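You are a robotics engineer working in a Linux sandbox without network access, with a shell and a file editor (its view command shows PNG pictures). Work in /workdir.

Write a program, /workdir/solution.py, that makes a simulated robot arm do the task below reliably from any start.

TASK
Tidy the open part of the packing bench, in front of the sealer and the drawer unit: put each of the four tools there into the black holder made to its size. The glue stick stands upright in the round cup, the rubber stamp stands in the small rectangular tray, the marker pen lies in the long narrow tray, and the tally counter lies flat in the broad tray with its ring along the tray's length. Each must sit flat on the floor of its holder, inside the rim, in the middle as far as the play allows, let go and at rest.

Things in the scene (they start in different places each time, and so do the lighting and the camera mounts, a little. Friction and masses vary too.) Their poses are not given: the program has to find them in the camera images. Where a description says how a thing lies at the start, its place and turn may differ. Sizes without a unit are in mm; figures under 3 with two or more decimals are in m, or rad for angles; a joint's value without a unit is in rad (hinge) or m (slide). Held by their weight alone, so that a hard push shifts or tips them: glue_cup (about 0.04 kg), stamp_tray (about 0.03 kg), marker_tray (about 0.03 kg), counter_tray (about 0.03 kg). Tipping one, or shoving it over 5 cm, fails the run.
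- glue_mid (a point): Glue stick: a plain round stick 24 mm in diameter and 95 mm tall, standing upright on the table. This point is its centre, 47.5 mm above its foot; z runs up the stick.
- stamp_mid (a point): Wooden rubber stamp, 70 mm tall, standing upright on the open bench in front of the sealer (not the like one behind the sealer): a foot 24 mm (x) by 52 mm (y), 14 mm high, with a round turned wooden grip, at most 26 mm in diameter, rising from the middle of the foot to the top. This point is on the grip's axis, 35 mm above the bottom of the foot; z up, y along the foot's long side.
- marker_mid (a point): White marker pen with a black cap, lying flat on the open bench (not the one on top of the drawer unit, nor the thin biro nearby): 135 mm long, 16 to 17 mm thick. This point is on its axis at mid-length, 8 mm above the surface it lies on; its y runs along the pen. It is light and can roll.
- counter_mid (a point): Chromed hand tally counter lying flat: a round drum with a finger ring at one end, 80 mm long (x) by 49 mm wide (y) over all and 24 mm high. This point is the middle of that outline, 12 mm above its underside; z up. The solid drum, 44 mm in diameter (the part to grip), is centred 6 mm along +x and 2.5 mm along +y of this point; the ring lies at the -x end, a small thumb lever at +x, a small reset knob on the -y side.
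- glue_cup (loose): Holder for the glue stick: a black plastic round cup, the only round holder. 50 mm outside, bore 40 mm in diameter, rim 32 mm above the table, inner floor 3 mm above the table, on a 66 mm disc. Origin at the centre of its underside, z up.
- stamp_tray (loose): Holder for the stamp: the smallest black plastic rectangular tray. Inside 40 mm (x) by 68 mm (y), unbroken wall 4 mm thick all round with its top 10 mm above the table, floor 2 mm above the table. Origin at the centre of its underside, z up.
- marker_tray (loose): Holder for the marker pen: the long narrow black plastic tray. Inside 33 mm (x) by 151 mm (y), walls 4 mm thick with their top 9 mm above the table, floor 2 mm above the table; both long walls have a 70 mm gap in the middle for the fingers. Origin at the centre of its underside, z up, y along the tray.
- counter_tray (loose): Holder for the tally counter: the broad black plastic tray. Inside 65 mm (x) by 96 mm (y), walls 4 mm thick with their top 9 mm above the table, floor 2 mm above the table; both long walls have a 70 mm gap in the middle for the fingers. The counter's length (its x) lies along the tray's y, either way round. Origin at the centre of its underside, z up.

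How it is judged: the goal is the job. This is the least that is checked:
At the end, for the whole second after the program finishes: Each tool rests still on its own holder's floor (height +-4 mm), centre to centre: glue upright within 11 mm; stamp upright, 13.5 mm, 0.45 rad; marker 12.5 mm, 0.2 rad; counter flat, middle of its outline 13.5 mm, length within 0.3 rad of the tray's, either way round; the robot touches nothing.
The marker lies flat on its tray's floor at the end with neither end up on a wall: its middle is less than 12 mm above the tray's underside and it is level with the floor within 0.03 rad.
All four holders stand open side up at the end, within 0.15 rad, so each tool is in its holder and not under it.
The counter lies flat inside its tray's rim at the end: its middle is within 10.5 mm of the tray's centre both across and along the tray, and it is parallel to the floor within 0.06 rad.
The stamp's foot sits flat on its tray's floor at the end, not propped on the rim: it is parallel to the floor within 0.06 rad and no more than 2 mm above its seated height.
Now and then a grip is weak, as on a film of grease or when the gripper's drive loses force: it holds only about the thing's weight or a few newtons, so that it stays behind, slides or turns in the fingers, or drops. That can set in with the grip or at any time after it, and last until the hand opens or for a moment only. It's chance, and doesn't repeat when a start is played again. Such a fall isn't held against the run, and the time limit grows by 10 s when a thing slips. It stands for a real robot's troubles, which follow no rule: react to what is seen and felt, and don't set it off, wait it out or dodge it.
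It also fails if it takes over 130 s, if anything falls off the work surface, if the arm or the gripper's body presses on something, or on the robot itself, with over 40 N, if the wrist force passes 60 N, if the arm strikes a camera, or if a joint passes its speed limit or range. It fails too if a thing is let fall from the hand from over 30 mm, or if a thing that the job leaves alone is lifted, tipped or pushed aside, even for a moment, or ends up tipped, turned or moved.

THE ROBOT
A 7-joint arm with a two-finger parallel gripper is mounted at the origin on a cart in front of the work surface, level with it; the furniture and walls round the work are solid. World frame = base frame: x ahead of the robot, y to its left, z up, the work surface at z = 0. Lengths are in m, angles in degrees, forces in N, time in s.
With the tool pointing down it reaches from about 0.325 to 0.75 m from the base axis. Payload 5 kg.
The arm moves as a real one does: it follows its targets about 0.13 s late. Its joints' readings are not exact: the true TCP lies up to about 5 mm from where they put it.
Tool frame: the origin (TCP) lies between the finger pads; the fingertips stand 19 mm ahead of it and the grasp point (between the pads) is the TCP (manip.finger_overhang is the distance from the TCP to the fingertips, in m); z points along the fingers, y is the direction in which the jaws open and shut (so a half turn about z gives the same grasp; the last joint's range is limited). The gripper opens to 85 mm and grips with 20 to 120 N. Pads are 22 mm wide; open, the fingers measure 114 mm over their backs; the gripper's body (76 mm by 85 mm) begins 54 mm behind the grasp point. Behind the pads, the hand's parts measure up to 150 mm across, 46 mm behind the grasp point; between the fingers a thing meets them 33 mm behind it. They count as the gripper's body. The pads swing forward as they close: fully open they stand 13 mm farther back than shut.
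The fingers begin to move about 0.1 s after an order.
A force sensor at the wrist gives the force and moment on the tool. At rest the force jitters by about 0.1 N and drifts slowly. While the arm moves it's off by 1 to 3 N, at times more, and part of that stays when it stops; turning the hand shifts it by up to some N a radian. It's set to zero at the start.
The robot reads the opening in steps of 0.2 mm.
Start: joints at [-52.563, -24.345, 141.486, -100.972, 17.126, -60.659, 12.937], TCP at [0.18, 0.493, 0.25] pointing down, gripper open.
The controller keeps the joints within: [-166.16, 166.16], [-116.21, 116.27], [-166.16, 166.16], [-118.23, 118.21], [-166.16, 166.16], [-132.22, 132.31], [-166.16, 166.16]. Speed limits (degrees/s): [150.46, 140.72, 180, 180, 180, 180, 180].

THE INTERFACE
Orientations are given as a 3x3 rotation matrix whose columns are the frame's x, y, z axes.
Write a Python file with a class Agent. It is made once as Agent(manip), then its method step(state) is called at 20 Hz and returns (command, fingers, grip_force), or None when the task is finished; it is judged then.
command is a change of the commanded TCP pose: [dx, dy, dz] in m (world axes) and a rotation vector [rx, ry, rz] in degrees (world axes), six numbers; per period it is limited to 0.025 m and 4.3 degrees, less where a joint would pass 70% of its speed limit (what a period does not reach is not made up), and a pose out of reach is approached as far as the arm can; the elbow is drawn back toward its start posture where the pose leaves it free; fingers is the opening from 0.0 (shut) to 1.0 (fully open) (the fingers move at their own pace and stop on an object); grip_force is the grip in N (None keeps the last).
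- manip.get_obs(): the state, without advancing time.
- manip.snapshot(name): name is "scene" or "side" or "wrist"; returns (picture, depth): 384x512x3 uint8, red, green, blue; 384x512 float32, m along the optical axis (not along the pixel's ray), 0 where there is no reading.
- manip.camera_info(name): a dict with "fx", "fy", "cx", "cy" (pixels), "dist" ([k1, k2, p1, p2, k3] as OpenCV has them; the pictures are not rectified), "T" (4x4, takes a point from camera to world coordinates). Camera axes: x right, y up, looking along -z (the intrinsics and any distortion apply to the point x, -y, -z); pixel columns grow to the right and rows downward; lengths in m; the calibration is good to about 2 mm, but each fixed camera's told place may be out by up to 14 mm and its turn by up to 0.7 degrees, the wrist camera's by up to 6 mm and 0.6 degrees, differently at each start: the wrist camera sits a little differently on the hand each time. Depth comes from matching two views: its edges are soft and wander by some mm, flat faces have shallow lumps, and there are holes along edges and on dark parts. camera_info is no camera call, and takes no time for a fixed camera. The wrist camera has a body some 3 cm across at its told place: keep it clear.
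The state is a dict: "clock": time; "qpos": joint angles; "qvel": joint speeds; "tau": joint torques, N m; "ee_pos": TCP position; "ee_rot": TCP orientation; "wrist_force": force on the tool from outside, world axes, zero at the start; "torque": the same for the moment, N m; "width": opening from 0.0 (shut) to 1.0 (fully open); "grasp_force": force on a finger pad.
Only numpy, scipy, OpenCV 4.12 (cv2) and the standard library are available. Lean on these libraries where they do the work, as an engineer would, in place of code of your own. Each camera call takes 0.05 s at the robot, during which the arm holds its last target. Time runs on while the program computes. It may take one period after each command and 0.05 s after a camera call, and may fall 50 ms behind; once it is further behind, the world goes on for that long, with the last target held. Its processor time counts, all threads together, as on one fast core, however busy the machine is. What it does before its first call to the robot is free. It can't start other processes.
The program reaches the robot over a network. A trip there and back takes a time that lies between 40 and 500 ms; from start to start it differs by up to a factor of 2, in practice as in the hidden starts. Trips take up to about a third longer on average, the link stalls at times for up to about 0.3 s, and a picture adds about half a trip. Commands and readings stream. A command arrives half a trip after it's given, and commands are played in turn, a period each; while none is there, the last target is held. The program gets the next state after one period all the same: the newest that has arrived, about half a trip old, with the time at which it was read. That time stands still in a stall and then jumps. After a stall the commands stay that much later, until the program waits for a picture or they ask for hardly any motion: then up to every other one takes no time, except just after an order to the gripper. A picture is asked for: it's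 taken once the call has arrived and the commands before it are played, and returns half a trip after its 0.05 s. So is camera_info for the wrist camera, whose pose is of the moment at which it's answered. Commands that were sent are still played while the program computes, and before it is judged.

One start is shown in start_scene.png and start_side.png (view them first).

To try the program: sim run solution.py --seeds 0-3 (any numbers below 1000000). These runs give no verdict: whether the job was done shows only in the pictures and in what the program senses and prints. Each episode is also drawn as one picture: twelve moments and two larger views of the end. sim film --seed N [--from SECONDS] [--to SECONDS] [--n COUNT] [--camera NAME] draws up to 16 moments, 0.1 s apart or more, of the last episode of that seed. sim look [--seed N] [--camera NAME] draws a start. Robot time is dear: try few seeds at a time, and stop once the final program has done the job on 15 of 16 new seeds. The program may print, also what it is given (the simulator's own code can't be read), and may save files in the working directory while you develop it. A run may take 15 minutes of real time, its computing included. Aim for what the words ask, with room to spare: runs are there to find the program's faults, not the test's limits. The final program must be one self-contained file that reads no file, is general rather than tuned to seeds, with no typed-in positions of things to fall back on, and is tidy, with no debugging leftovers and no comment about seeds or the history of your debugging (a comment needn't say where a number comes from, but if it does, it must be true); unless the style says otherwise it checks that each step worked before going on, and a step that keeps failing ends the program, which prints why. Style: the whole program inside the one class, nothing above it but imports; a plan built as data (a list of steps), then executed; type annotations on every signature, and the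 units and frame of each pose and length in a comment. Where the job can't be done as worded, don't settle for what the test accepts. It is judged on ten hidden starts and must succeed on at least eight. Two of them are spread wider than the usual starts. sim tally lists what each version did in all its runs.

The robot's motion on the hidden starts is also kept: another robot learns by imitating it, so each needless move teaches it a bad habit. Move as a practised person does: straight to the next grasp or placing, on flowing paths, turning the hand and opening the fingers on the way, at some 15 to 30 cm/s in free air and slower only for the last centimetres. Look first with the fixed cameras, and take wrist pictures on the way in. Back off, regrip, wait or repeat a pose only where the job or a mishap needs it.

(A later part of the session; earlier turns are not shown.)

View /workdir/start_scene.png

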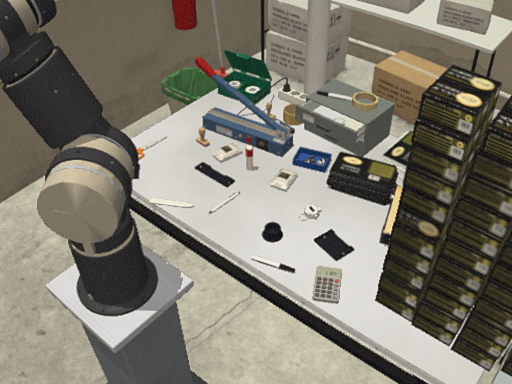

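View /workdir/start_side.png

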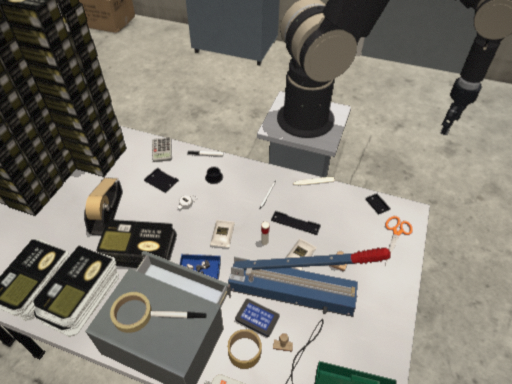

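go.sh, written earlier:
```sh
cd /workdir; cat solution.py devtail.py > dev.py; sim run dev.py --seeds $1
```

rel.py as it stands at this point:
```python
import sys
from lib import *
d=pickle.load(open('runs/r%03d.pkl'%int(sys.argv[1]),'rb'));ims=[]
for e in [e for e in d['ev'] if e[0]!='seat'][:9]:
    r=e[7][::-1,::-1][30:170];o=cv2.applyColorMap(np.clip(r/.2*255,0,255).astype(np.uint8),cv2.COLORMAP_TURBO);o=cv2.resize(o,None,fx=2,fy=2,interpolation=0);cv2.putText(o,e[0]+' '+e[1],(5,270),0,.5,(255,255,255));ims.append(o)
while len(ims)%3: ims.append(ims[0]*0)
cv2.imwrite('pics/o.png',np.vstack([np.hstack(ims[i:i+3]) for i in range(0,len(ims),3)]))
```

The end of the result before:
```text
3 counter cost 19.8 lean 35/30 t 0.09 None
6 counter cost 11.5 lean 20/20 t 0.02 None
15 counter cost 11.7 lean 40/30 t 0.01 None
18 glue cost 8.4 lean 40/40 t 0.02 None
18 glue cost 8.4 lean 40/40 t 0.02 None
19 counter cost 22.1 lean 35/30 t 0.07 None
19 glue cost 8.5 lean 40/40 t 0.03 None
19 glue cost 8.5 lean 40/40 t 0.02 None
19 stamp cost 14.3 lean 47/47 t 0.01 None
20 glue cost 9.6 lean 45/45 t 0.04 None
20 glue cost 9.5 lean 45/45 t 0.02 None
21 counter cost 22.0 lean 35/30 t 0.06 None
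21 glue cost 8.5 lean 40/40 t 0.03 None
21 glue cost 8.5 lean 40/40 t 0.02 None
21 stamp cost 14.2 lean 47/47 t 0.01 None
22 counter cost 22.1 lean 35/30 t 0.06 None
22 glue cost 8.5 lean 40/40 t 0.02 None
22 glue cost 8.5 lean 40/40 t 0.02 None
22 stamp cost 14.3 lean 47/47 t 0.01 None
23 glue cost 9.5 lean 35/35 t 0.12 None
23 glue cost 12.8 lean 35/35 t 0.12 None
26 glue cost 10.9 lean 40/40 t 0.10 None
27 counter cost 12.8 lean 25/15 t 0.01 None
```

```bash
cd /workdir && awk 'length>110{print FILENAME":"FNR": "length}' solution.py; sim run solution.py --seeds 104-107
```

```text
seed 104: ran (35.62 s, 0.54 s of it while the program computed)
  peaks (forces smoothed over 0.04 s; joint_speed as a share of its limit): {'wrist_N': 4.71, 'joint_speed': 0.41}
  printed:
    9.3 s: the counter is seated, 2.4 mm off centre.
    17.6 s: the glue is seated, 1.9 mm off centre.
    25.2 s: the stamp is seated, 0.8 mm off centre.
    33.5 s: the marker is seated, 2.5 mm off centre.
    All four tools are in their holders.
seed 105: ran (38.28 s, 0.47 s of it while the program computed)
  peaks (forces smoothed over 0.04 s; joint_speed as a share of its limit): {'wrist_N': 4.02, 'joint_speed': 0.32}
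  printed:
    9.1 s: the marker is seated, 0.9 mm off centre.
    17.9 s: the stamp is seated, 1.8 mm off centre.
    22.1 s: carry counter: it slipped out of the fingers.
    28.8 s: the counter is seated, 0.5 mm off centre.
    36.2 s: the glue is seated, 0.8 mm off centre.
    All four tools are in their holders.
seed 106: ran (35.51 s, 0.62 s of it while the program computed)
  peaks (forces smoothed over 0.04 s; joint_speed as a share of its limit): {'wrist_N': 1.94, 'joint_speed': 0.29}
  printed:
    9.7 s: the counter is seated, 3.3 mm off centre.
    17.6 s: the stamp is seated, 1.2 mm off centre.
    25.9 s: the glue is seated, 0.8 mm off centre.
    33.4 s: the marker is seated, 4.9 mm off centre.
    All four tools are in their holders.
seed 107: ran (40.01 s, 0.57 s of it while the program computed)
  peaks (forces smoothed over 0.04 s; joint_speed as a share of its limit): {'wrist_N': 3.69, 'joint_speed': 0.3}
  printed:
    6.0 s: carry counter: it slipped out of the fingers.
    12.5 s: the counter is seated, 2.9 mm off centre.
    21.1 s: the glue is seated, 2.6 mm off centre.
    28.9 s: the marker is seated, 2.8 mm off centre.
    37.8 s: the stamp is seated, 1.1 mm off centre.
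    All four tools are in their holders.
seed 104 drawn, picture: /workdir/pics/film_50_104.png
seed 105 drawn, picture: /workdir/pics/film_50_105.png
seed 106 drawn, picture: /workdir/pics/film_50_106.png
seed 107 drawn, picture: /workdir/pics/film_50_107.png
4 run
```

```bash
cd /workdir && cat > ends.py <<'EOF'
import sys,cv2,glob,numpy as np
ims=[]
for n in sys.argv[1:]:
    f=max(glob.glob('pics/film_*_%s.png'%n),key=lambda f:int(f.split('_')[1]));o=cv2.imread(f)[675:,600:][90:370,80:560];o=cv2.resize(o,None,fx=2,fy=2,interpolation=cv2.INTER_CUBIC);cv2.putText(o,n,(5,25),0,.9,(0,255,255),2);ims.append(o)
cv2.imwrite('pics/o.png',np.vstack([np.hstack(ims[i:i+2]) for i in range(0,len(ims),2)]))
EOF
python3 ends.py 104 105 106 107
```

View /workdir/pics/o.png

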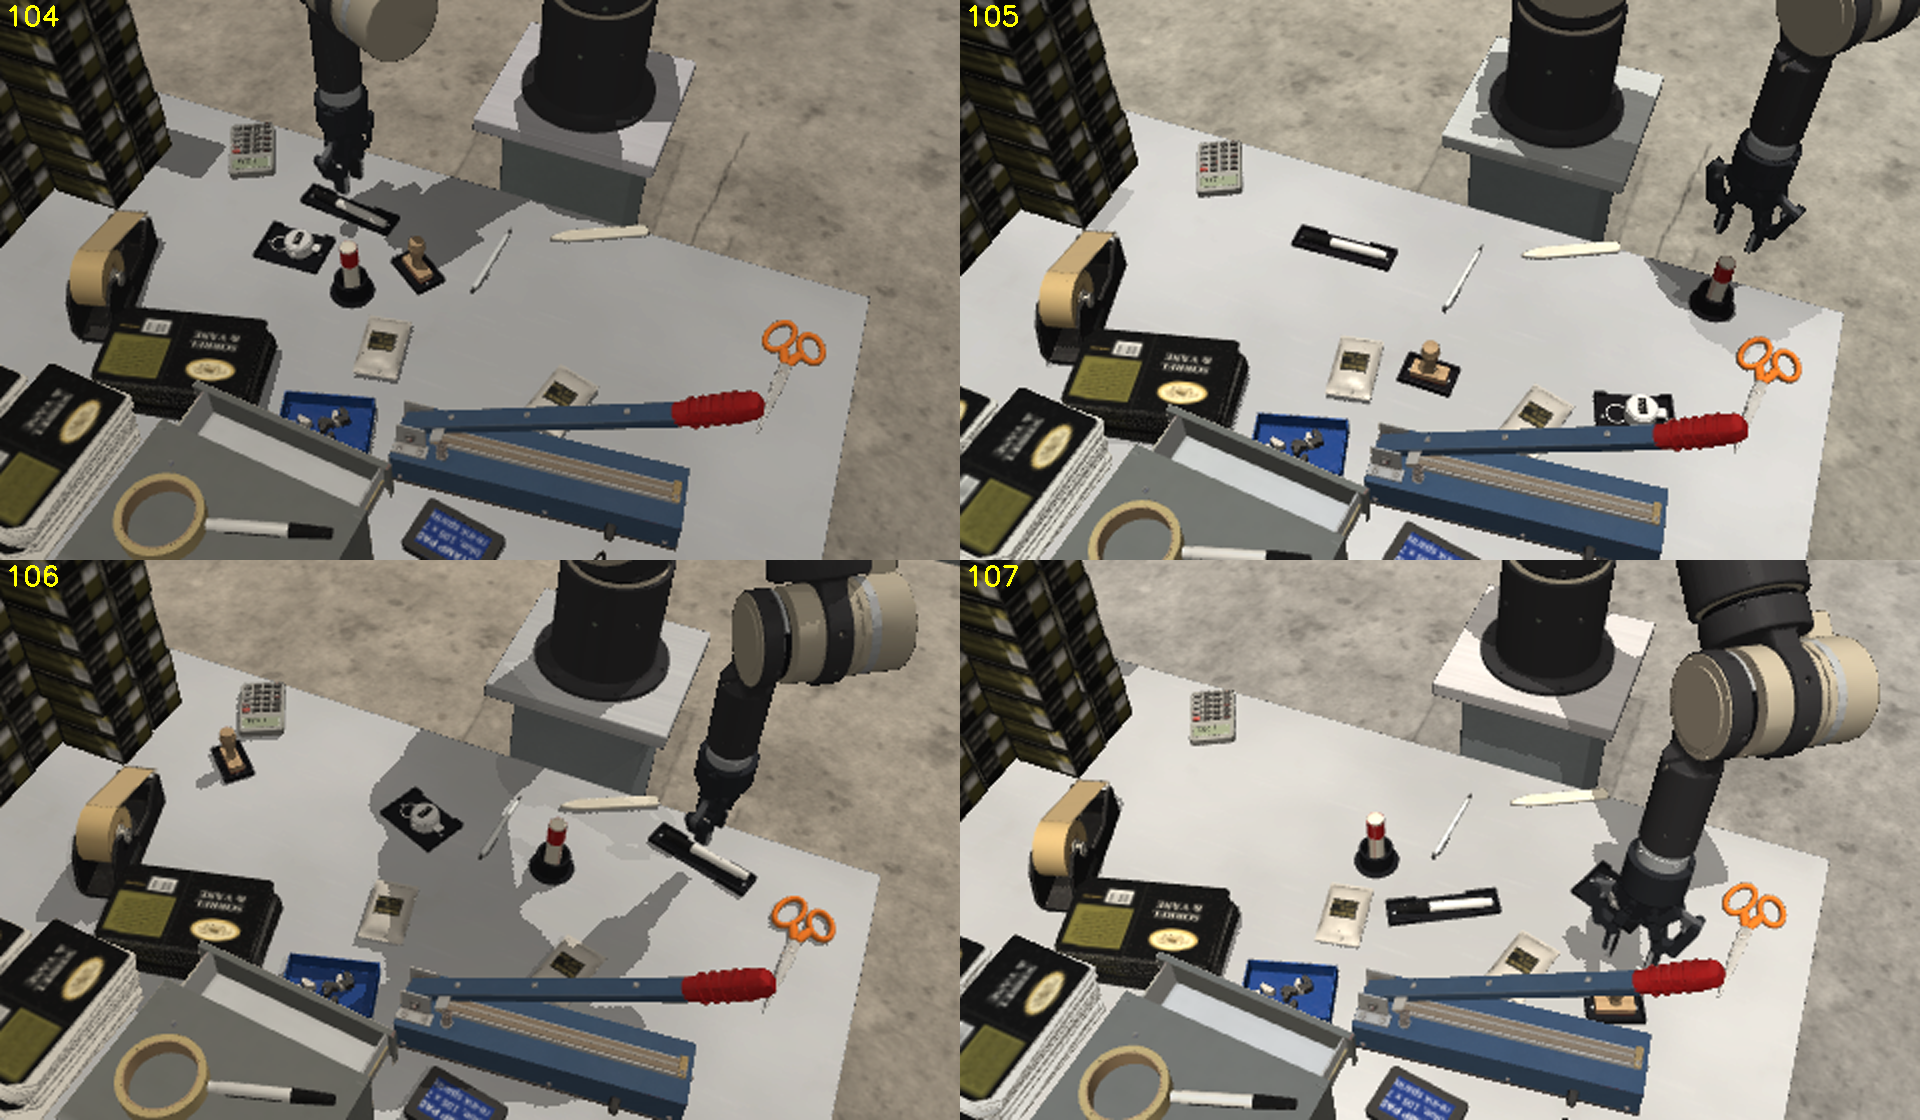

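```bash
cd /workdir && sim run solution.py --seeds 108-111; python3 ends.py 108 109 110 111
```

View /workdir/pics/film_50_107.png

View /workdir/pics/o.png

```text
seed 108: ran (33.43 s, 0.53 s of it while the program computed)
  peaks (forces smoothed over 0.04 s; joint_speed as a share of its limit): {'wrist_N': 2.32, 'joint_speed': 0.44}
  printed:
    8.3 s: the glue is seated, 1.0 mm off centre.
    15.2 s: the marker is seated, 2.3 mm off centre.
    22.5 s: the counter is seated, 3.3 mm off centre.
    31.3 s: the stamp is seated, 0.7 mm off centre.
    All four tools are in their holders.
seed 109: ran (34.47 s, 0.54 s of it while the program computed)
  peaks (forces smoothed over 0.04 s; joint_speed as a share of its limit): {'wrist_N': 2.79, 'joint_speed': 0.55}
  printed:
    9.9 s: the stamp is seated, 1.1 mm off centre.
    18.1 s: the glue is seated, 1.7 mm off centre.
    25.3 s: the counter is seated, 3.5 mm off centre.
    32.3 s: the marker is seated, 3.8 mm off centre.
    All four tools are in their holders.
seed 110: ran (33.22 s, 0.46 s of it while the program computed)
  peaks (forces smoothed over 0.04 s; joint_speed as a share of its limit): {'wrist_N': 2.75, 'joint_speed': 0.39}
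  printed:
    8.4 s: the marker is seated, 2.4 mm off centre.
    15.5 s: the counter is seated, 2.3 mm off centre.
    22.9 s: the glue is seated, 1.5 mm off centre.
    31.1 s: the stamp is seated, 0.3 mm off centre.
    All four tools are in their holders.
seed 111: ran (33.64 s, 0.54 s of it while the program computed)
  peaks (forces smoothed over 0.04 s; joint_speed as a share of its limit): {'wrist_N': 2.45, 'joint_speed': 0.36}
  printed:
    8.0 s: the counter is seated, 1.7 mm off centre.
    16.1 s: the stamp is seated, 0.7 mm off centre.
    23.9 s: the marker is seated, 2.6 mm off centre.
    31.5 s: the glue is seated, 1.1 mm off centre.
    All four tools are in their holders.
seed 108 drawn, picture: /workdir/pics/film_54_108.png
seed 109 drawn, picture: /workdir/pics/film_54_109.png
seed 110 drawn, picture: /workdir/pics/film_54_110.png
seed 111 drawn, picture: /workdir/pics/film_54_111.png
4 run
```

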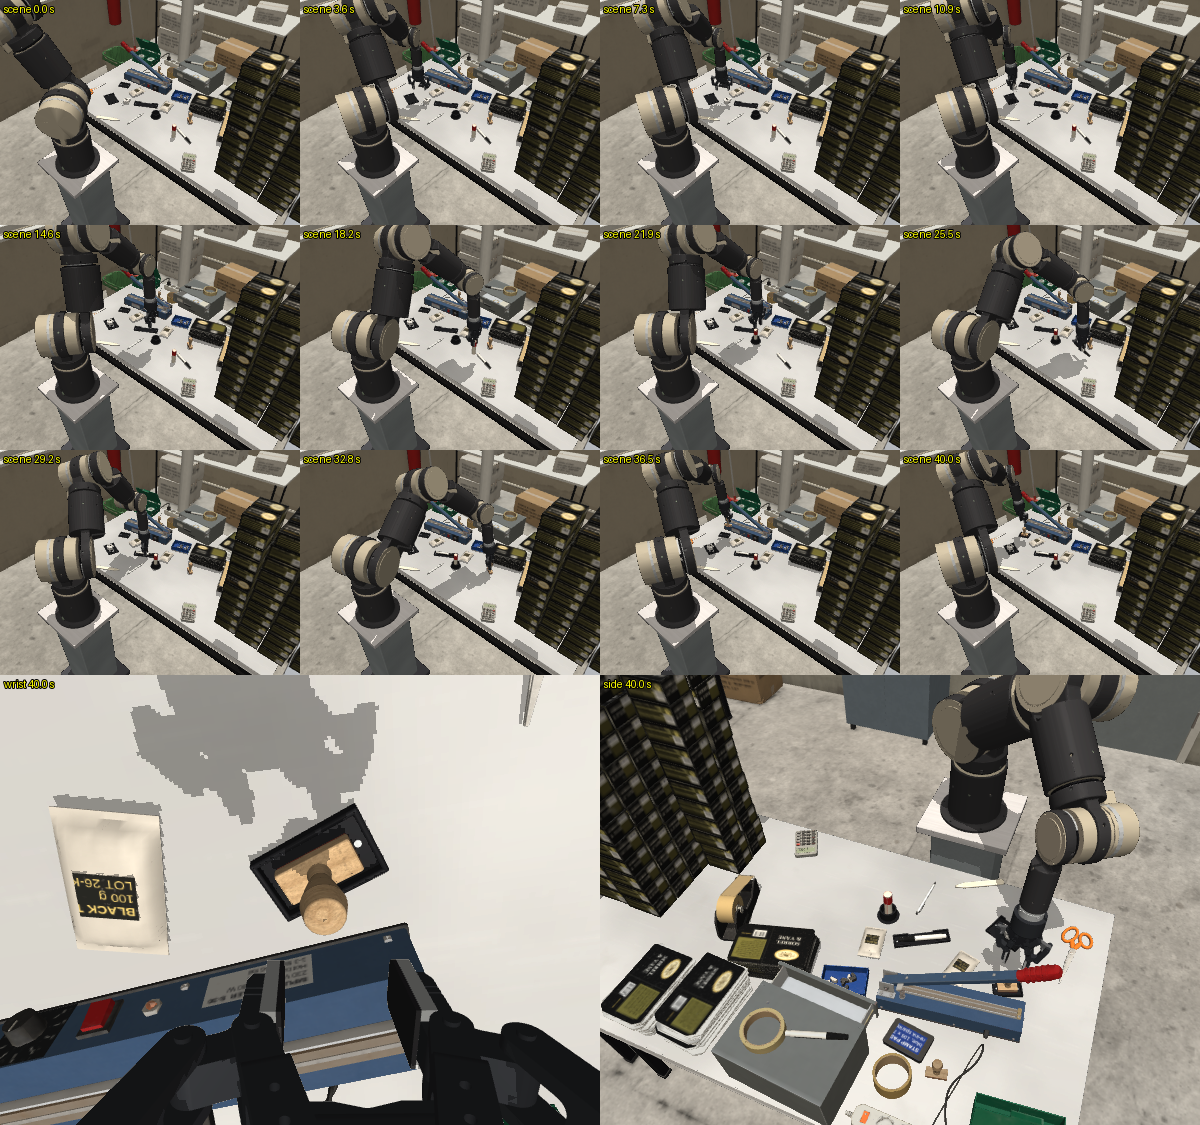

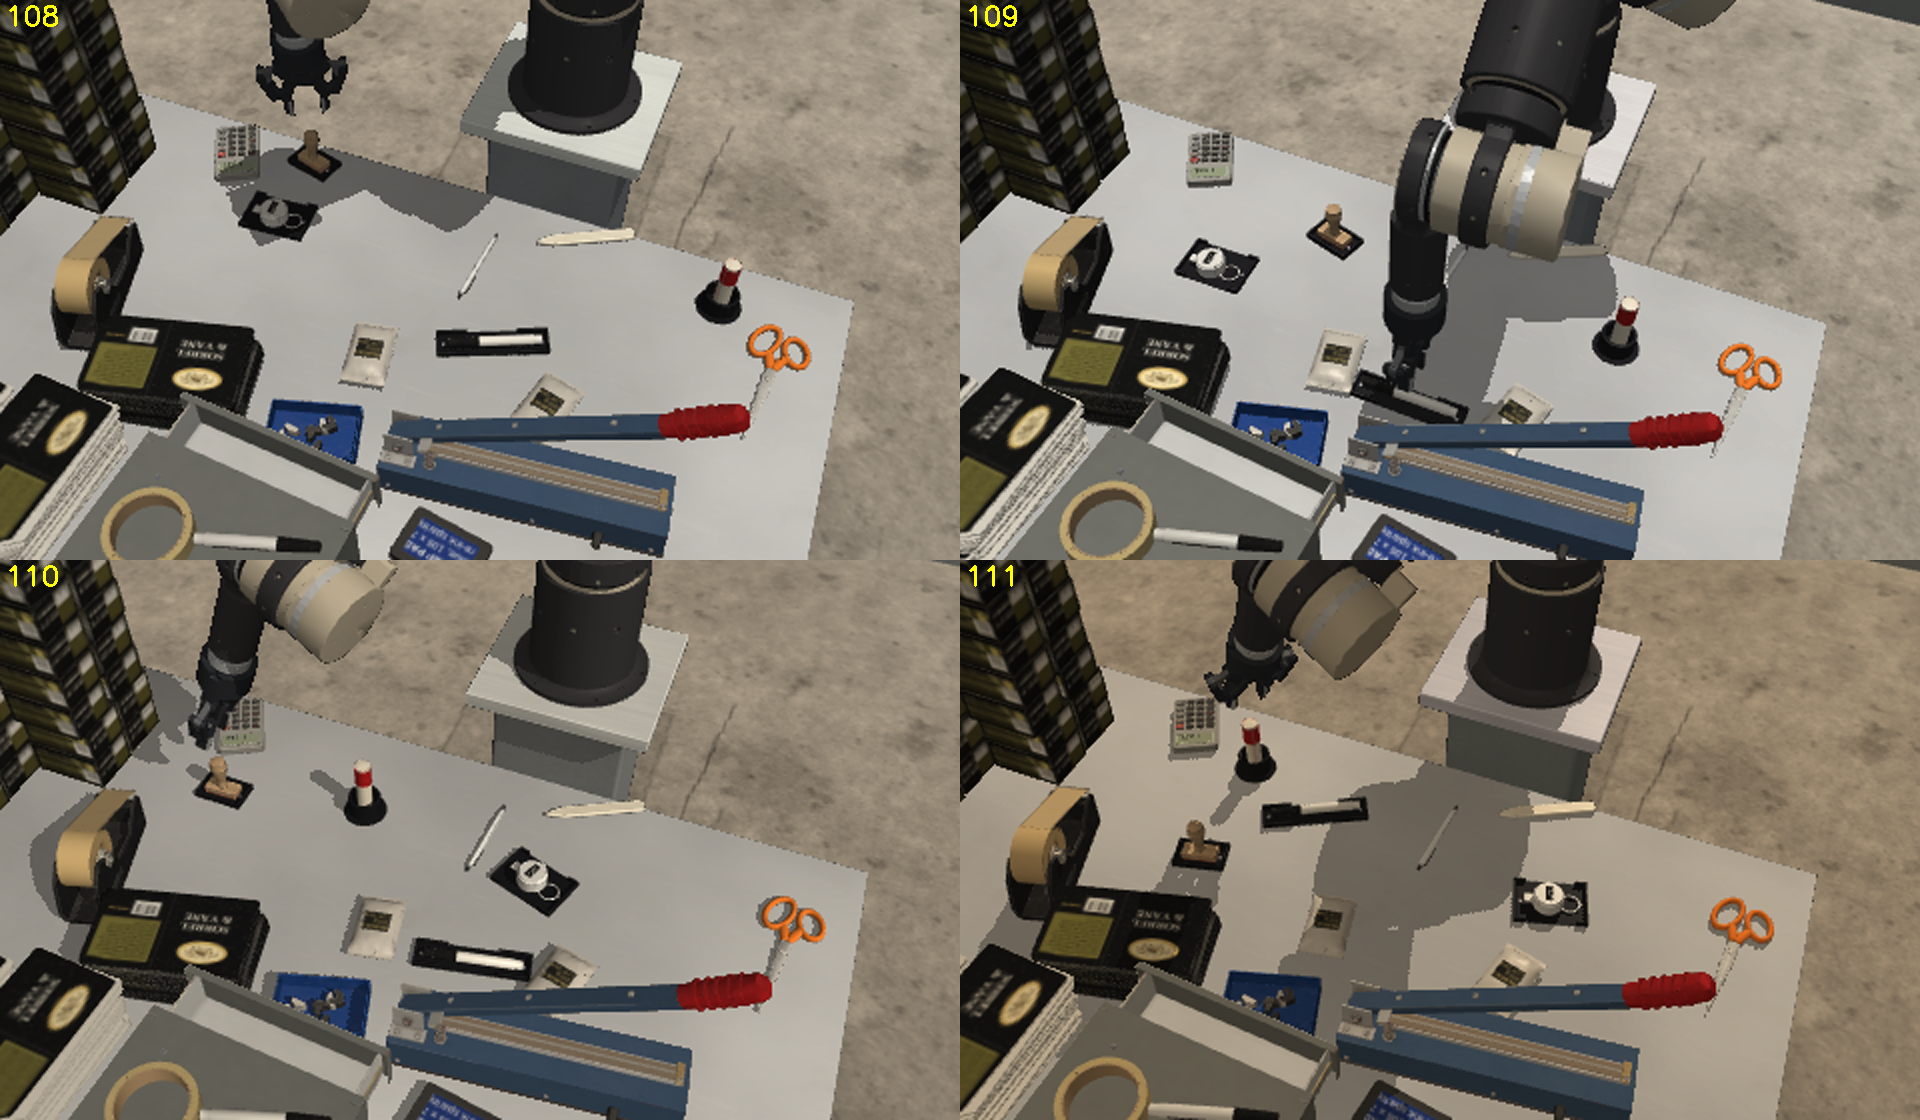

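```bash
cd /workdir && sim run solution.py --seeds 112-115; python3 ends.py 112 113 114 115
```

View /workdir/pics/o.png

```text
seed 112: ran (33.95 s, 0.62 s of it while the program computed)
  peaks (forces smoothed over 0.04 s; joint_speed as a share of its limit): {'wrist_N': 2.4, 'joint_speed': 0.44}
  printed:
    9.1 s: the stamp is seated, 0.8 mm off centre.
    17.3 s: the glue is seated, 1.0 mm off centre.
    24.6 s: the marker is seated, 3.1 mm off centre.
    31.8 s: the counter is seated, 0.6 mm off centre.
    All four tools are in their holders.
seed 113: ran (34.86 s, 0.6 s of it while the program computed)
  peaks (forces smoothed over 0.04 s; joint_speed as a share of its limit): {'wrist_N': 4.86, 'joint_speed': 0.35}
  printed:
    8.5 s: the glue is seated, 2.0 mm off centre.
    16.3 s: the counter is seated, 3.1 mm off centre.
    23.2 s: the marker is seated, 1.1 mm off centre.
    32.7 s: the stamp is seated, 1.8 mm off centre.
    All four tools are in their holders.
seed 114: ran (48.56 s, 0.78 s of it while the program computed)
  peaks (forces smoothed over 0.04 s; joint_speed as a share of its limit): {'wrist_N': 13.25, 'joint_speed': 0.36}
  printed:
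    8.2 s: place marker: it sits 10 mm off centre, turned 0.00 rad.
    13.8 s: place marker: it sits 10 mm off centre, turned 0.02 rad.
    19.6 s: the marker is seated, 1.6 mm off centre.
    28.3 s: the glue is seated, 1.0 mm off centre.
    35.9 s: the counter is seated, 2.6 mm off centre.
    46.4 s: the stamp is seated, 3.2 mm off centre.
    All four tools are in their holders.
seed 115: ran (34.19 s, 0.64 s of it while the program computed)
  peaks (forces smoothed over 0.04 s; joint_speed as a share of its limit): {'wrist_N': 3.47, 'joint_speed': 0.48}
  printed:
    8.1 s: the counter is seated, 2.4 mm off centre.
    16.3 s: the marker is seated, 2.9 mm off centre.
    24.2 s: the glue is seated, 0.3 mm off centre.
    32.0 s: the stamp is seated, 0.5 mm off centre.
    All four tools are in their holders.
seed 112 drawn, picture: /workdir/pics/film_58_112.png
seed 113 drawn, picture: /workdir/pics/film_58_113.png
seed 114 drawn, picture: /workdir/pics/film_58_114.png
seed 115 drawn, picture: /workdir/pics/film_58_115.png
4 run
```

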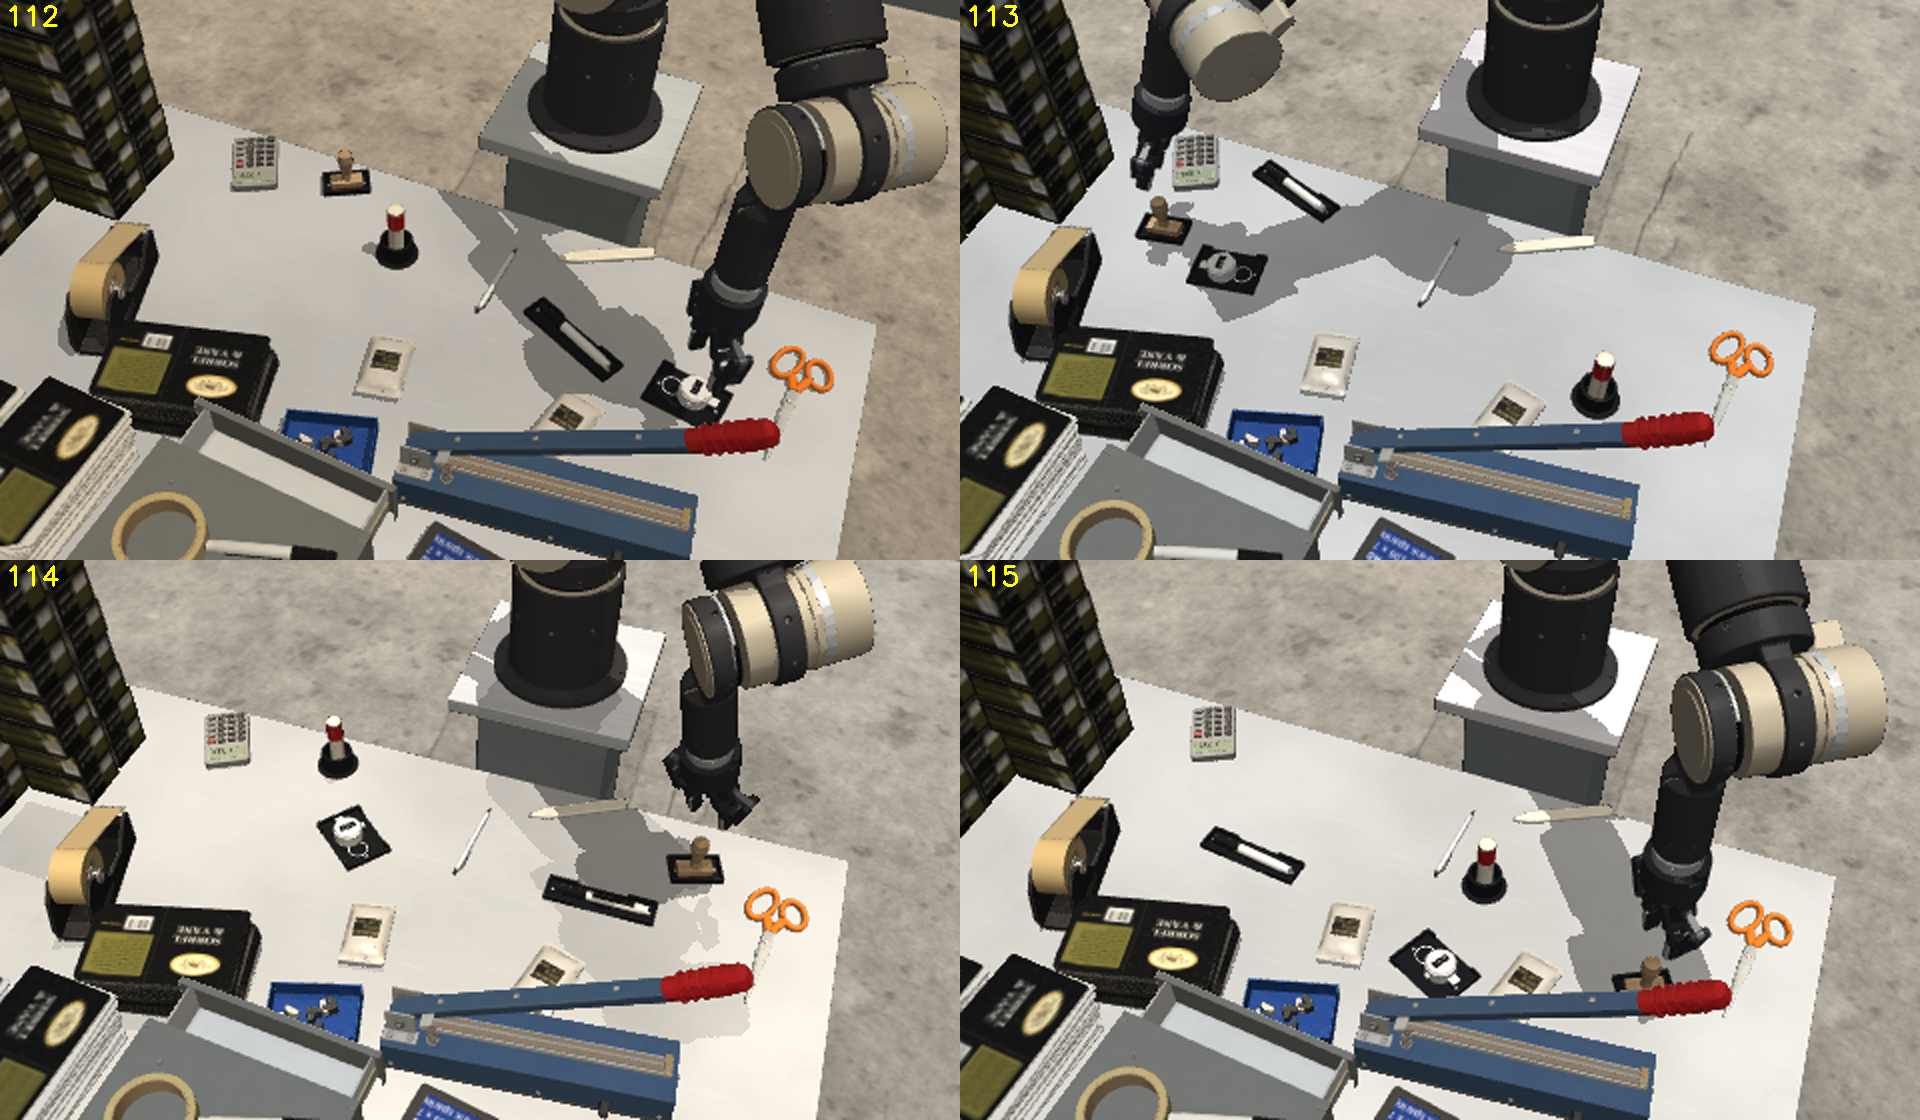

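```bash
cd /workdir && sim film --seed 114 --from 6.9 --to 21.5 --n 16 --camera wrist
```

```text
picture: /workdir/pics/part_1_114.png
```

View /workdir/pics/part_1_114.png

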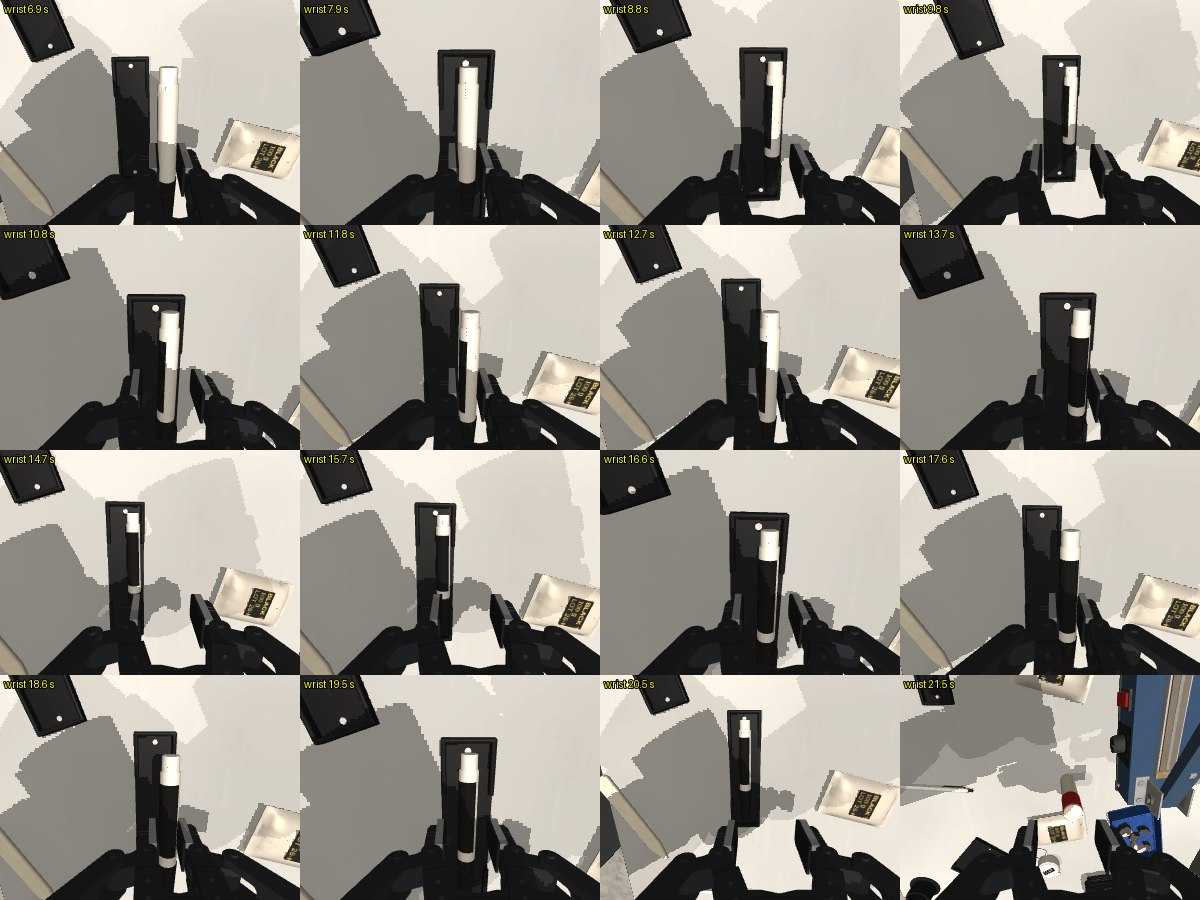

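```bash
cd /workdir && bash go.sh 114 early2.py; python3 show.py 28 6.7 8.6; for k in 26 27; do python3 - <<EOF
import pickle,numpy as np
np.set_printoptions(precision=1,suppress=True,linewidth=200)
L=pickle.load(open('runs/r0$k.pkl','rb'))['log']
for i in range(1,len(L)):
    if L[i-1][0]['width']*85<16 and L[i-1][0]['width']>.1 and L[i][0]['width']*85>=16:
        for l in L[i-7:i+2]:
            s=l[0];print($k,'%.2f'%s['clock'],(s['ee_pos']-[0,0,l[3]]-l[1][:3,3])@s['ee_rot']*1000,'w %.1f/%.0f g %.1f'%(s['width']*85,l[2]*1000,s['grasp_force']),s['wrist_force'])
EOF
done
```

```text
seed 114: ran (10.37 s, 0.37 s of it while the program computed)
  peaks (forces smoothed over 0.04 s; joint_speed as a share of its limit): {'wrist_N': 1.71, 'joint_speed': 0.34}
  printed:
      3.2 find marker True [612.  355.2   8. ] moved [  5.7 -21.9] zz 1.00 dyaw -0 fit 0.99 1.00 lag [ 0.5 -3.1 -2.4]
      6.6   held True [ 0.5 -0.5 -0.3] [ 2.5 -0.6  0. ] fit 1.00 1.00 w 14.6 lag [1.9 1.8 4.6]
      6.6   holder True [484.2 189.6] moved [ -1.7 -10.6] 0.98 30
      8.3   holder True [484.  190.1] moved [-0.2  0.4] 1.00 50
      8.3   seat 1.00 [ 2.1  0.4 -1.3] tilt 0.006 twist 0.065 lean 3 q [-114.  -45.  162. -112.   26.  -25.  -61.] lag [0.4 0.3 0.7]
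    8.3 s: the marker is seated, 2.2 mm off centre.
    All four tools are in their holders.
    saved r028
seed 114 drawn, picture: /workdir/pics/film_59_114.png
1 run
6.70 [522.5 201.  113.8] [519.3 200.  110.2] w 14.6/0 g 20.9 [-0.8  1.4 -0.4] [-117.  -39.  160. -100.   18.  -44.  -56.]
6.75 [521.9 200.6 112.5] [516.9 199.2 107.3] w 14.6/0 g 20.9 [-0.2  1.1 -0.6] [-117.  -39.  160. -100.   18.  -44.  -56.]
6.81 [521.4 200.3 111.5] [513.7 198.3 103.4] w 14.6/0 g 20.9 [-0.6  1.5 -0.7] [-117.  -39.  160. -100.   18.  -44.  -56.]
6.85 [521.  200.2 111. ] [509.8 197.1  98.5] w 14.6/0 g 20.9 [-0.6  1.3 -0.4] [-117.  -39.  160. -100.   18.  -44.  -56.]
6.90 [520.4 199.8 110.1] [505.6 195.9  93.1] w 14.6/0 g 20.9 [-0.1  1.5  0.5] [-117.  -39.  160. -100.   18.  -44.  -56.]
6.96 [518.8 198.9 108.1] [501.4 194.6  87.4] w 14.6/0 g 20.9 [ 0.1  0.4 -0.3] [-117.  -39.  160. -101.   18.  -43.  -56.]
7.00 [517.  198.2 106. ] [497.1 193.4  81.3] w 14.6/0 g 20.9 [ 0.1  0.5 -0.1] [-116.  -39.  160. -102.   19.  -43.  -56.]
7.06 [513.4 197.1 101.9] [492.9 192.1  74.7] w 14.6/0 g 20.9 [-0.8  1.3  0.3] [-116.  -39.  160. -103.   19.  -41.  -56.]
7.09 [511.1 196.4  99. ] [488.9 190.9  67.6] w 14.6/0 g 20.9 [-0.4  1.   0.2] [-116.  -39.  160. -104.   19.  -40.  -56.]
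7.15 [506.6 195.1  93.4] [485.5 189.9  59.9] w 14.6/0 g 20.9 [-1.   0.6  0.4] [-115.  -39.  160. -105.   20.  -39.  -56.]
7.20 [502.4 194.2  88.1] [483.9 189.5  52.5] w 14.6/0 g 20.9 [-0.3  0.7  0.5] [-115.  -39.  160. -106.   20.  -37.  -57.]
7.25 [498.2 193.5  82.3] [483.9 189.5  46.1] w 14.6/0 g 20.9 [0.7 1.  0.4] [-114.  -39.  160. -108.   20.  -35.  -57.]
7.30 [494.  192.9  76. ] [483.9 189.5  41. ] w 14.6/0 g 20.9 [0.2 1.9 0.2] [-114.  -39.  160. -109.   21.  -33.  -57.]
7.35 [490.1 192.4  69.4] [483.9 189.5  37.2] w 14.6/0 g 20.9 [ 0.1  2.5 -0.8] [-113.  -40.  161. -110.   22.  -31.  -57.]
7.40 [486.9 192.3  62.5] [483.9 189.5  34.6] w 14.6/0 g 20.9 [-1.   1.9 -0.6] [-113.  -40.  161. -111.   22.  -30.  -58.]
7.45 [484.9 192.3  55.7] [483.9 189.5  32.7] w 14.6/0 g 20.9 [-0.1  1.8 -1.2] [-113.  -41.  161. -112.   23.  -28.  -58.]
7.50 [483.9 192.3  49.2] [483.9 189.5  31. ] w 14.6/0 g 20.9 [-0.3  1.  -0.8] [-113.  -42.  162. -112.   24.  -27.  -59.]
7.55 [483.3 191.6  43.2] [483.9 189.5  29.7] w 14.6/0 g 20.9 [-0.6  2.3 -0.4] [-113.  -42.  162. -112.   24.  -27.  -59.]
7.60 [482.7 189.8  37.9] [483.9 189.5  28.6] w 14.6/0 g 20.9 [-0.1  1.6 -0.5] [-113.  -43.  162. -112.   24.  -26.  -59.]
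7.65 [482.5 188.   33.9] [483.9 189.5  27.9] w 14.6/0 g 20.9 [-0.7  1.2 -1. ] [-114.  -44.  162. -112.   25.  -26.  -60.]
7.70 [482.7 187.   31.4] [483.9 189.5  27.6] w 14.6/0 g 20.9 [-0.5  0.6 -0.2] [-114.  -44.  162. -112.   25.  -26.  -60.]
7.75 [483.2 186.9  29.9] [483.9 189.5  27.5] w 14.6/0 g 20.9 [-0.4  1.2 -0.3] [-114.  -44.  162. -112.   25.  -25.  -60.]
7.80 [483.7 187.5  29.3] [483.9 189.5  27.5] w 14.6/32 g 20.9 [-0.1  1.3 -0.4] [-114.  -44.  162. -112.   26.  -25.  -60.]
7.85 [484.1 188.4  29.1] [483.9 189.5  27.5] w 14.6/32 g 20.9 [ 0.1  1.  -0.6] [-114.  -44.  162. -112.   26.  -25.  -61.]
7.90 [484.4 189.3  29.1] [483.9 189.5  27.5] w 14.6/32 g 20.9 [-0.2  1.  -0.6] [-114.  -44.  162. -112.   26.  -25.  -61.]
7.96 [484.4 189.9  29.1] [483.9 189.5  27.5] w 14.6/32 g 20.9 [-0.3  1.4 -0.7] [-114.  -44.  162. -112.   26.  -25.  -61.]
8.00 [484.4 190.1  29. ] [483.9 189.5  27.5] w 15.2/32 g 10.0 [-0.4  1.1 -0.5] [-114.  -44.  162. -112.   26.  -25.  -61.]
8.05 [484.2 190.2  28.8] [483.9 189.5  27.5] w 21.6/32 g 0.0 [-0.4  1.1  0. ] [-114.  -44.  162. -112.   26.  -25.  -61.]
8.10 [484.2 190.1  29.1] [483.9 189.4  29.2] w 29.1/32 g 0.0 [-0.   1.3  0.1] [-114.  -45.  162. -112.   26.  -25.  -61.]
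8.32 [484.2 189.6  28.2] [483.8 189.4  31.8] w 32.5/32 g 0.0 [-0.2  1.5 -0.3] [-114.  -45.  162. -112.   26.  -25.  -61.]
8.38 [484.1 189.6  28.1] [483.7 189.4  35.6] w 32.5/32 g 0.0 [-0.4  1.5 -0.4] [-114.  -45.  162. -112.   26.  -25.  -61.]
8.43 [484.1 189.7  28.1] [483.6 189.4  40.3] w 32.5/32 g 0.0 [-0.4  1.9 -0.2] [-114.  -45.  162. -112.   27.  -25.  -61.]
8.47 [483.9 189.4  28.3] [483.5 189.4  44.9] w 32.5/32 g 0.0 [-0.5  1.7 -0.7] [-114.  -45.  162. -112.   27.  -25.  -61.]
8.53 [483.7 189.   29.2] [483.4 189.3  49.6] w 32.5/32 g 0.0 [-0.2  1.1 -1.3] [-114.  -45.  162. -112.   27.  -25.  -61.]
8.57 [483.6 188.6  31.2] [483.3 189.3  54.3] w 32.5/32 g 0.0 [ 0.2  1.1 -0.9] [-114.  -44.  162. -112.   27.  -26.  -61.]
26 13.88 [-0.7 -2.4 -1. ] w 14.6/0 g 21.5 [ 2.7  1.3 -0.6]
26 13.93 [-0.5 -2.  -0.4] w 14.6/32 g 21.5 [ 2.6  1.7 -0.5]
26 13.97 [-0.1 -1.2 -0.4] w 14.6/32 g 21.5 [2.4 1.5 0.3]
26 14.03 [ 0.3 -0.4 -0.5] w 14.6/32 g 21.5 [ 2.5  1.6 -0.2]
26 14.07 [ 0.4  0.1 -0.8] w 14.6/32 g 21.5 [2.1 2.  0.2]
26 14.09 [ 0.4  0.2 -0.8] w 14.6/32 g 21.5 [ 2.3  1.8 -0. ]
26 14.09 [ 0.4  0.2 -0.8] w 14.6/32 g 21.5 [ 2.3  1.8 -0. ]
26 14.22 [-0.3  0.5 -0. ] w 31.2/32 g 0.0 [2.  1.4 0.2]
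26 14.56 [-0.   0.2  3.6] w 32.5/32 g 0.0 [2.  1.2 0.6]
27 9.17 [ 0.4  0.5 -1.4] w 14.6/32 g 21.7 [-1.1 -0.1  0.2]
27 9.22 [ 0.6  0.5 -1.4] w 14.6/32 g 21.7 [-1.4 -0.   0.1]
27 9.27 [ 0.7  0.7 -1.4] w 14.6/32 g 21.7 [-1.4 -0.1 -0.1]
27 9.32 [ 0.8  0.7 -1.3] w 14.6/32 g 21.7 [-1.3  0.1 -0.2]
27 9.37 [ 0.8  0.6 -1.1] w 14.6/32 g 21.7 [-1.4  0.1 -0.6]
27 9.42 [ 0.8  0.4 -0.8] w 14.6/32 g 21.7 [-1.5 -0.1  0. ]
27 9.47 [ 0.7  0.2 -0.5] w 14.6/32 g 21.7 [-1.5  0.  -0.1]
27 9.51 [ 0.6  0.1 -0.2] w 16.0/32 g 0.5 [-1.2  0.3 -0.1]
27 9.57 [ 0.4 -0.  -0.1] w 24.1/32 g 0.0 [-1.4 -0.3  0.5]
```

```bash
cd /workdir && sim run solution.py --seeds 116-119; python3 ends.py 116 117 118 119; sim tally
```

View /workdir/pics/o.png

```text
seed 116: ran (34.93 s, 0.62 s of it while the program computed)
  peaks (forces smoothed over 0.04 s; joint_speed as a share of its limit): {'wrist_N': 3.86, 'joint_speed': 0.35}
  printed:
    10.1 s: the stamp is seated, 2.6 mm off centre.
    17.8 s: the counter is seated, 2.4 mm off centre.
    26.0 s: the glue is seated, 1.4 mm off centre.
    32.8 s: the marker is seated, 2.3 mm off centre.
    All four tools are in their holders.
seed 117: ran (35.78 s, 0.53 s of it while the program computed)
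  peaks (forces smoothed over 0.04 s; joint_speed as a share of its limit): {'wrist_N': 2.72, 'joint_speed': 0.46}
  printed:
    10.3 s: the stamp is seated, 1.4 mm off centre.
    18.4 s: the glue is seated, 0.3 mm off centre.
    25.7 s: the marker is seated, 1.5 mm off centre.
    33.6 s: the counter is seated, 0.6 mm off centre.
    All four tools are in their holders.
seed 118: ran (36.62 s, 0.51 s of it while the program computed)
  peaks (forces smoothed over 0.04 s; joint_speed as a share of its limit): {'wrist_N': 3.32, 'joint_speed': 0.47}
  printed:
    9.8 s: the counter is seated, 1.3 mm off centre.
    17.5 s: the glue is seated, 0.7 mm off centre.
    25.7 s: the stamp is seated, 1.0 mm off centre.
    34.5 s: the marker is seated, 1.1 mm off centre.
    All four tools are in their holders.
seed 119: ran (37.73 s, 0.66 s of it while the program computed)
  peaks (forces smoothed over 0.04 s; joint_speed as a share of its limit): {'wrist_N': 1.57, 'joint_speed': 0.35}
  printed:
    8.7 s: the marker is seated, 1.4 mm off centre.
    17.0 s: the stamp is seated, 0.6 mm off centre.
    26.6 s: the counter is seated, 1.1 mm off centre.
    35.5 s: the glue is seated, 0.4 mm off centre.
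    All four tools are in their holders.
seed 116 drawn, picture: /workdir/pics/film_63_116.png
seed 117 drawn, picture: /workdir/pics/film_63_117.png
seed 118 drawn, picture: /workdir/pics/film_63_118.png
seed 119 drawn, picture: /workdir/pics/film_63_119.png
4 run
versions 1-6: 26 runs
version 7, dev.py: 1 runs, on seeds 11; peak wrist force 41 N, highest fall 2 mm
version 8, dev.py: 4 runs, on seeds 11-14; peak wrist force 5 N, highest fall 3 mm
version 9, dev.py: 2 runs, on seeds 15-16; peak wrist force 4 N, highest fall 4 mm
version 10, dev.py: 2 runs, on seeds 15,17; peak wrist force 30 N, highest fall 8 mm
version 11, dev.py: 1 runs, on seeds 17; peak wrist force 5 N, highest fall 4 mm
version 12, dev.py: 1 runs, on seeds 17; peak wrist force 5 N, highest fall 10 mm
version 13, solution.py: 4 runs, on seeds 100-103; peak wrist force 3 N, highest fall 2 mm
version 14, dev.py: 2 runs, on seeds 100-101; peak wrist force 1 N, highest fall 0 mm
version 15, dev.py: 1 runs, on seeds 101; peak wrist force 1 N, highest fall 2 mm
version 16, dev.py: 2 runs, on seeds 100-101; peak wrist force 8 N, highest fall 2 mm
version 17, solution.py as it stands: 16 runs, on seeds 104-119; peak wrist force 13 N, highest fall 3 mm
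version 18, dev.py: 1 runs, on seeds 114; peak wrist force 2 N, highest fall 1 mm
```

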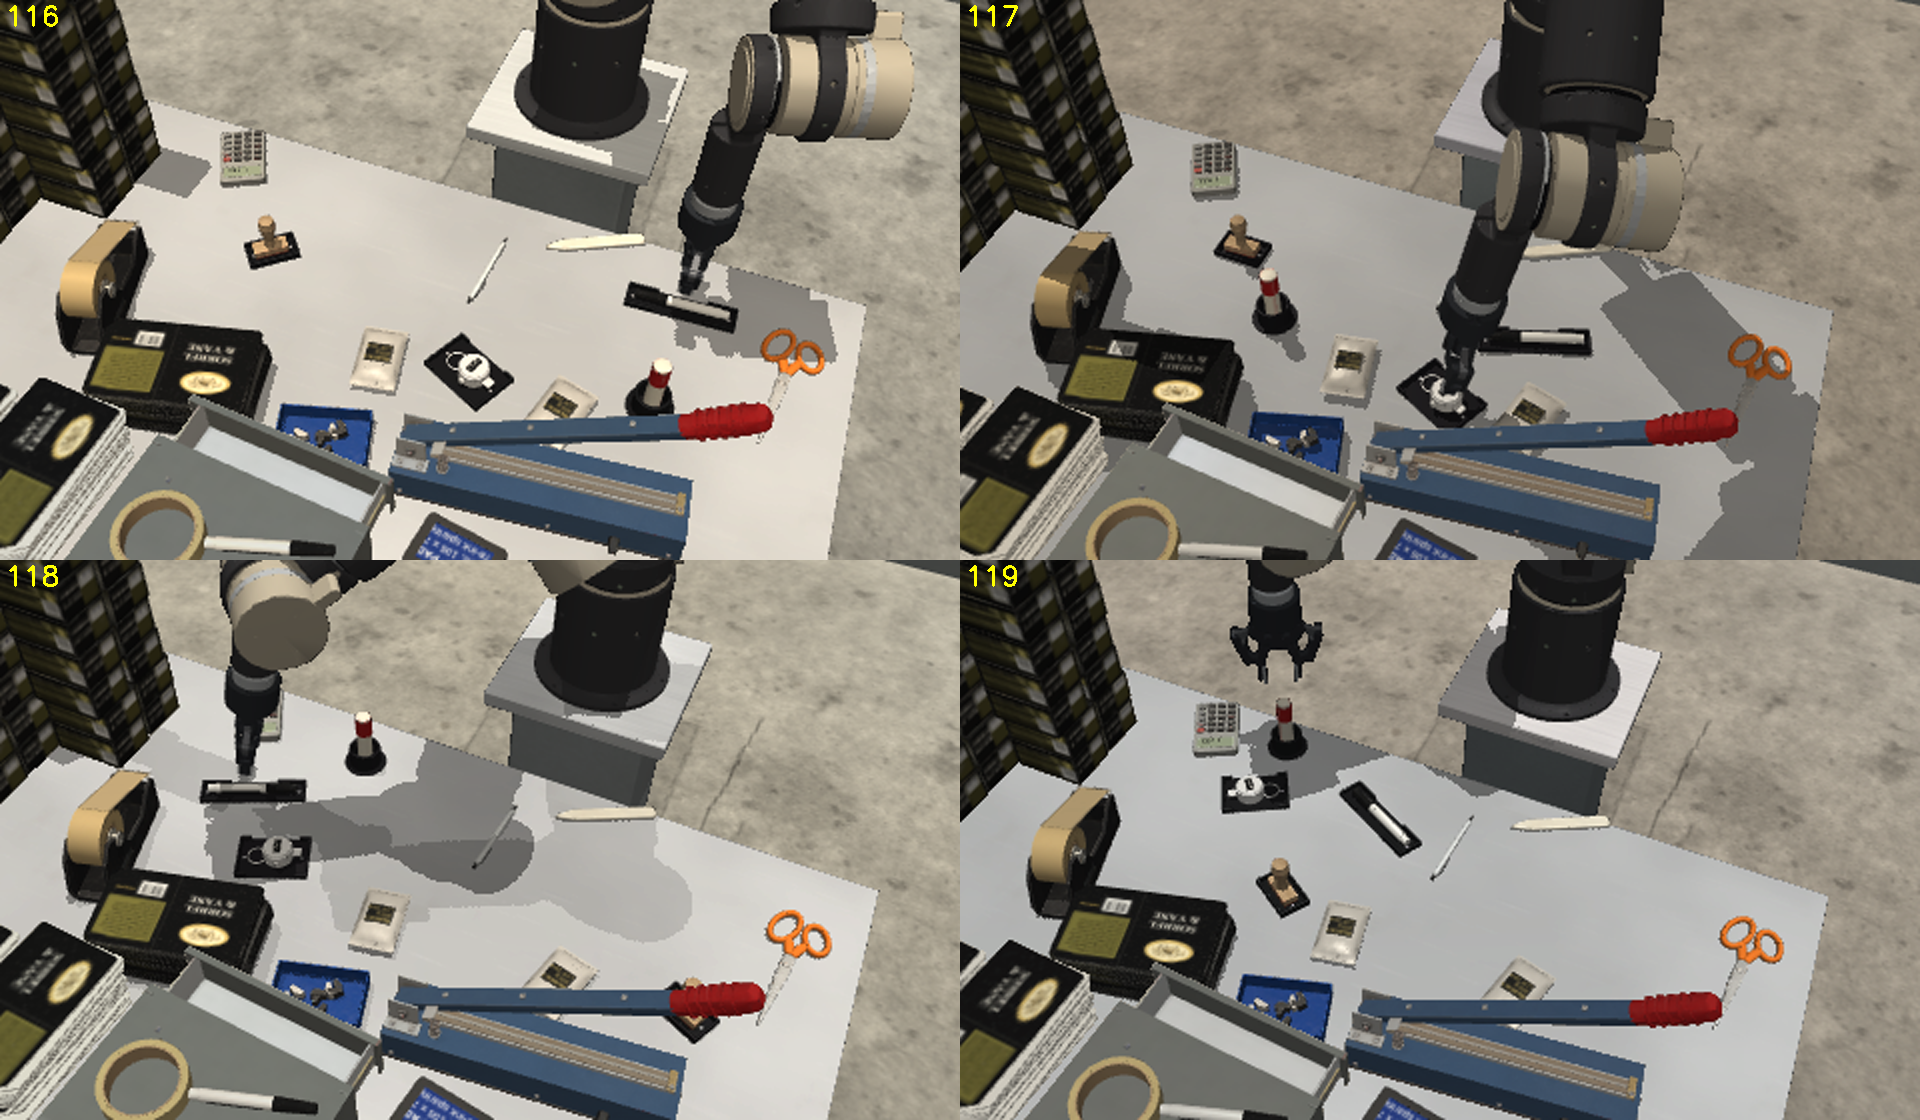

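```bash
cd /workdir && python3 - <<'EOF'
import ast
t=ast.parse(open('solution.py').read())
src=open('solution.py').read()
for n in ast.walk(t):
    if isinstance(n,ast.FunctionDef):
        if n.returns is None or any(a.annotation is None and a.arg!='self' for a in n.args.args): print('annot',n.name)
        ld={x.id for x in ast.walk(n) if isinstance(x,ast.Name) and isinstance(x.ctx,ast.Load)}
        st={x.id for x in ast.walk(n) if isinstance(x,ast.Name) and isinstance(x.ctx,ast.Store)}|{a.arg for a in n.args.args}
        if st-ld-{'_','self'}: print('unused',n.name,st-ld-{'_','self'})
        if n.name.startswith('_') and not n.name.startswith('__') and src.count(n.name)<2: print('dead',n.name)
print({type(n).__name__ for n in t.body})
EOF
grep -n -i "seed\|debug\|last_\|open(\|pickle" solution.py; wc -l solution.py
```

```text
{'ClassDef', 'Import', 'ImportFrom'}
1317 solution.py
```

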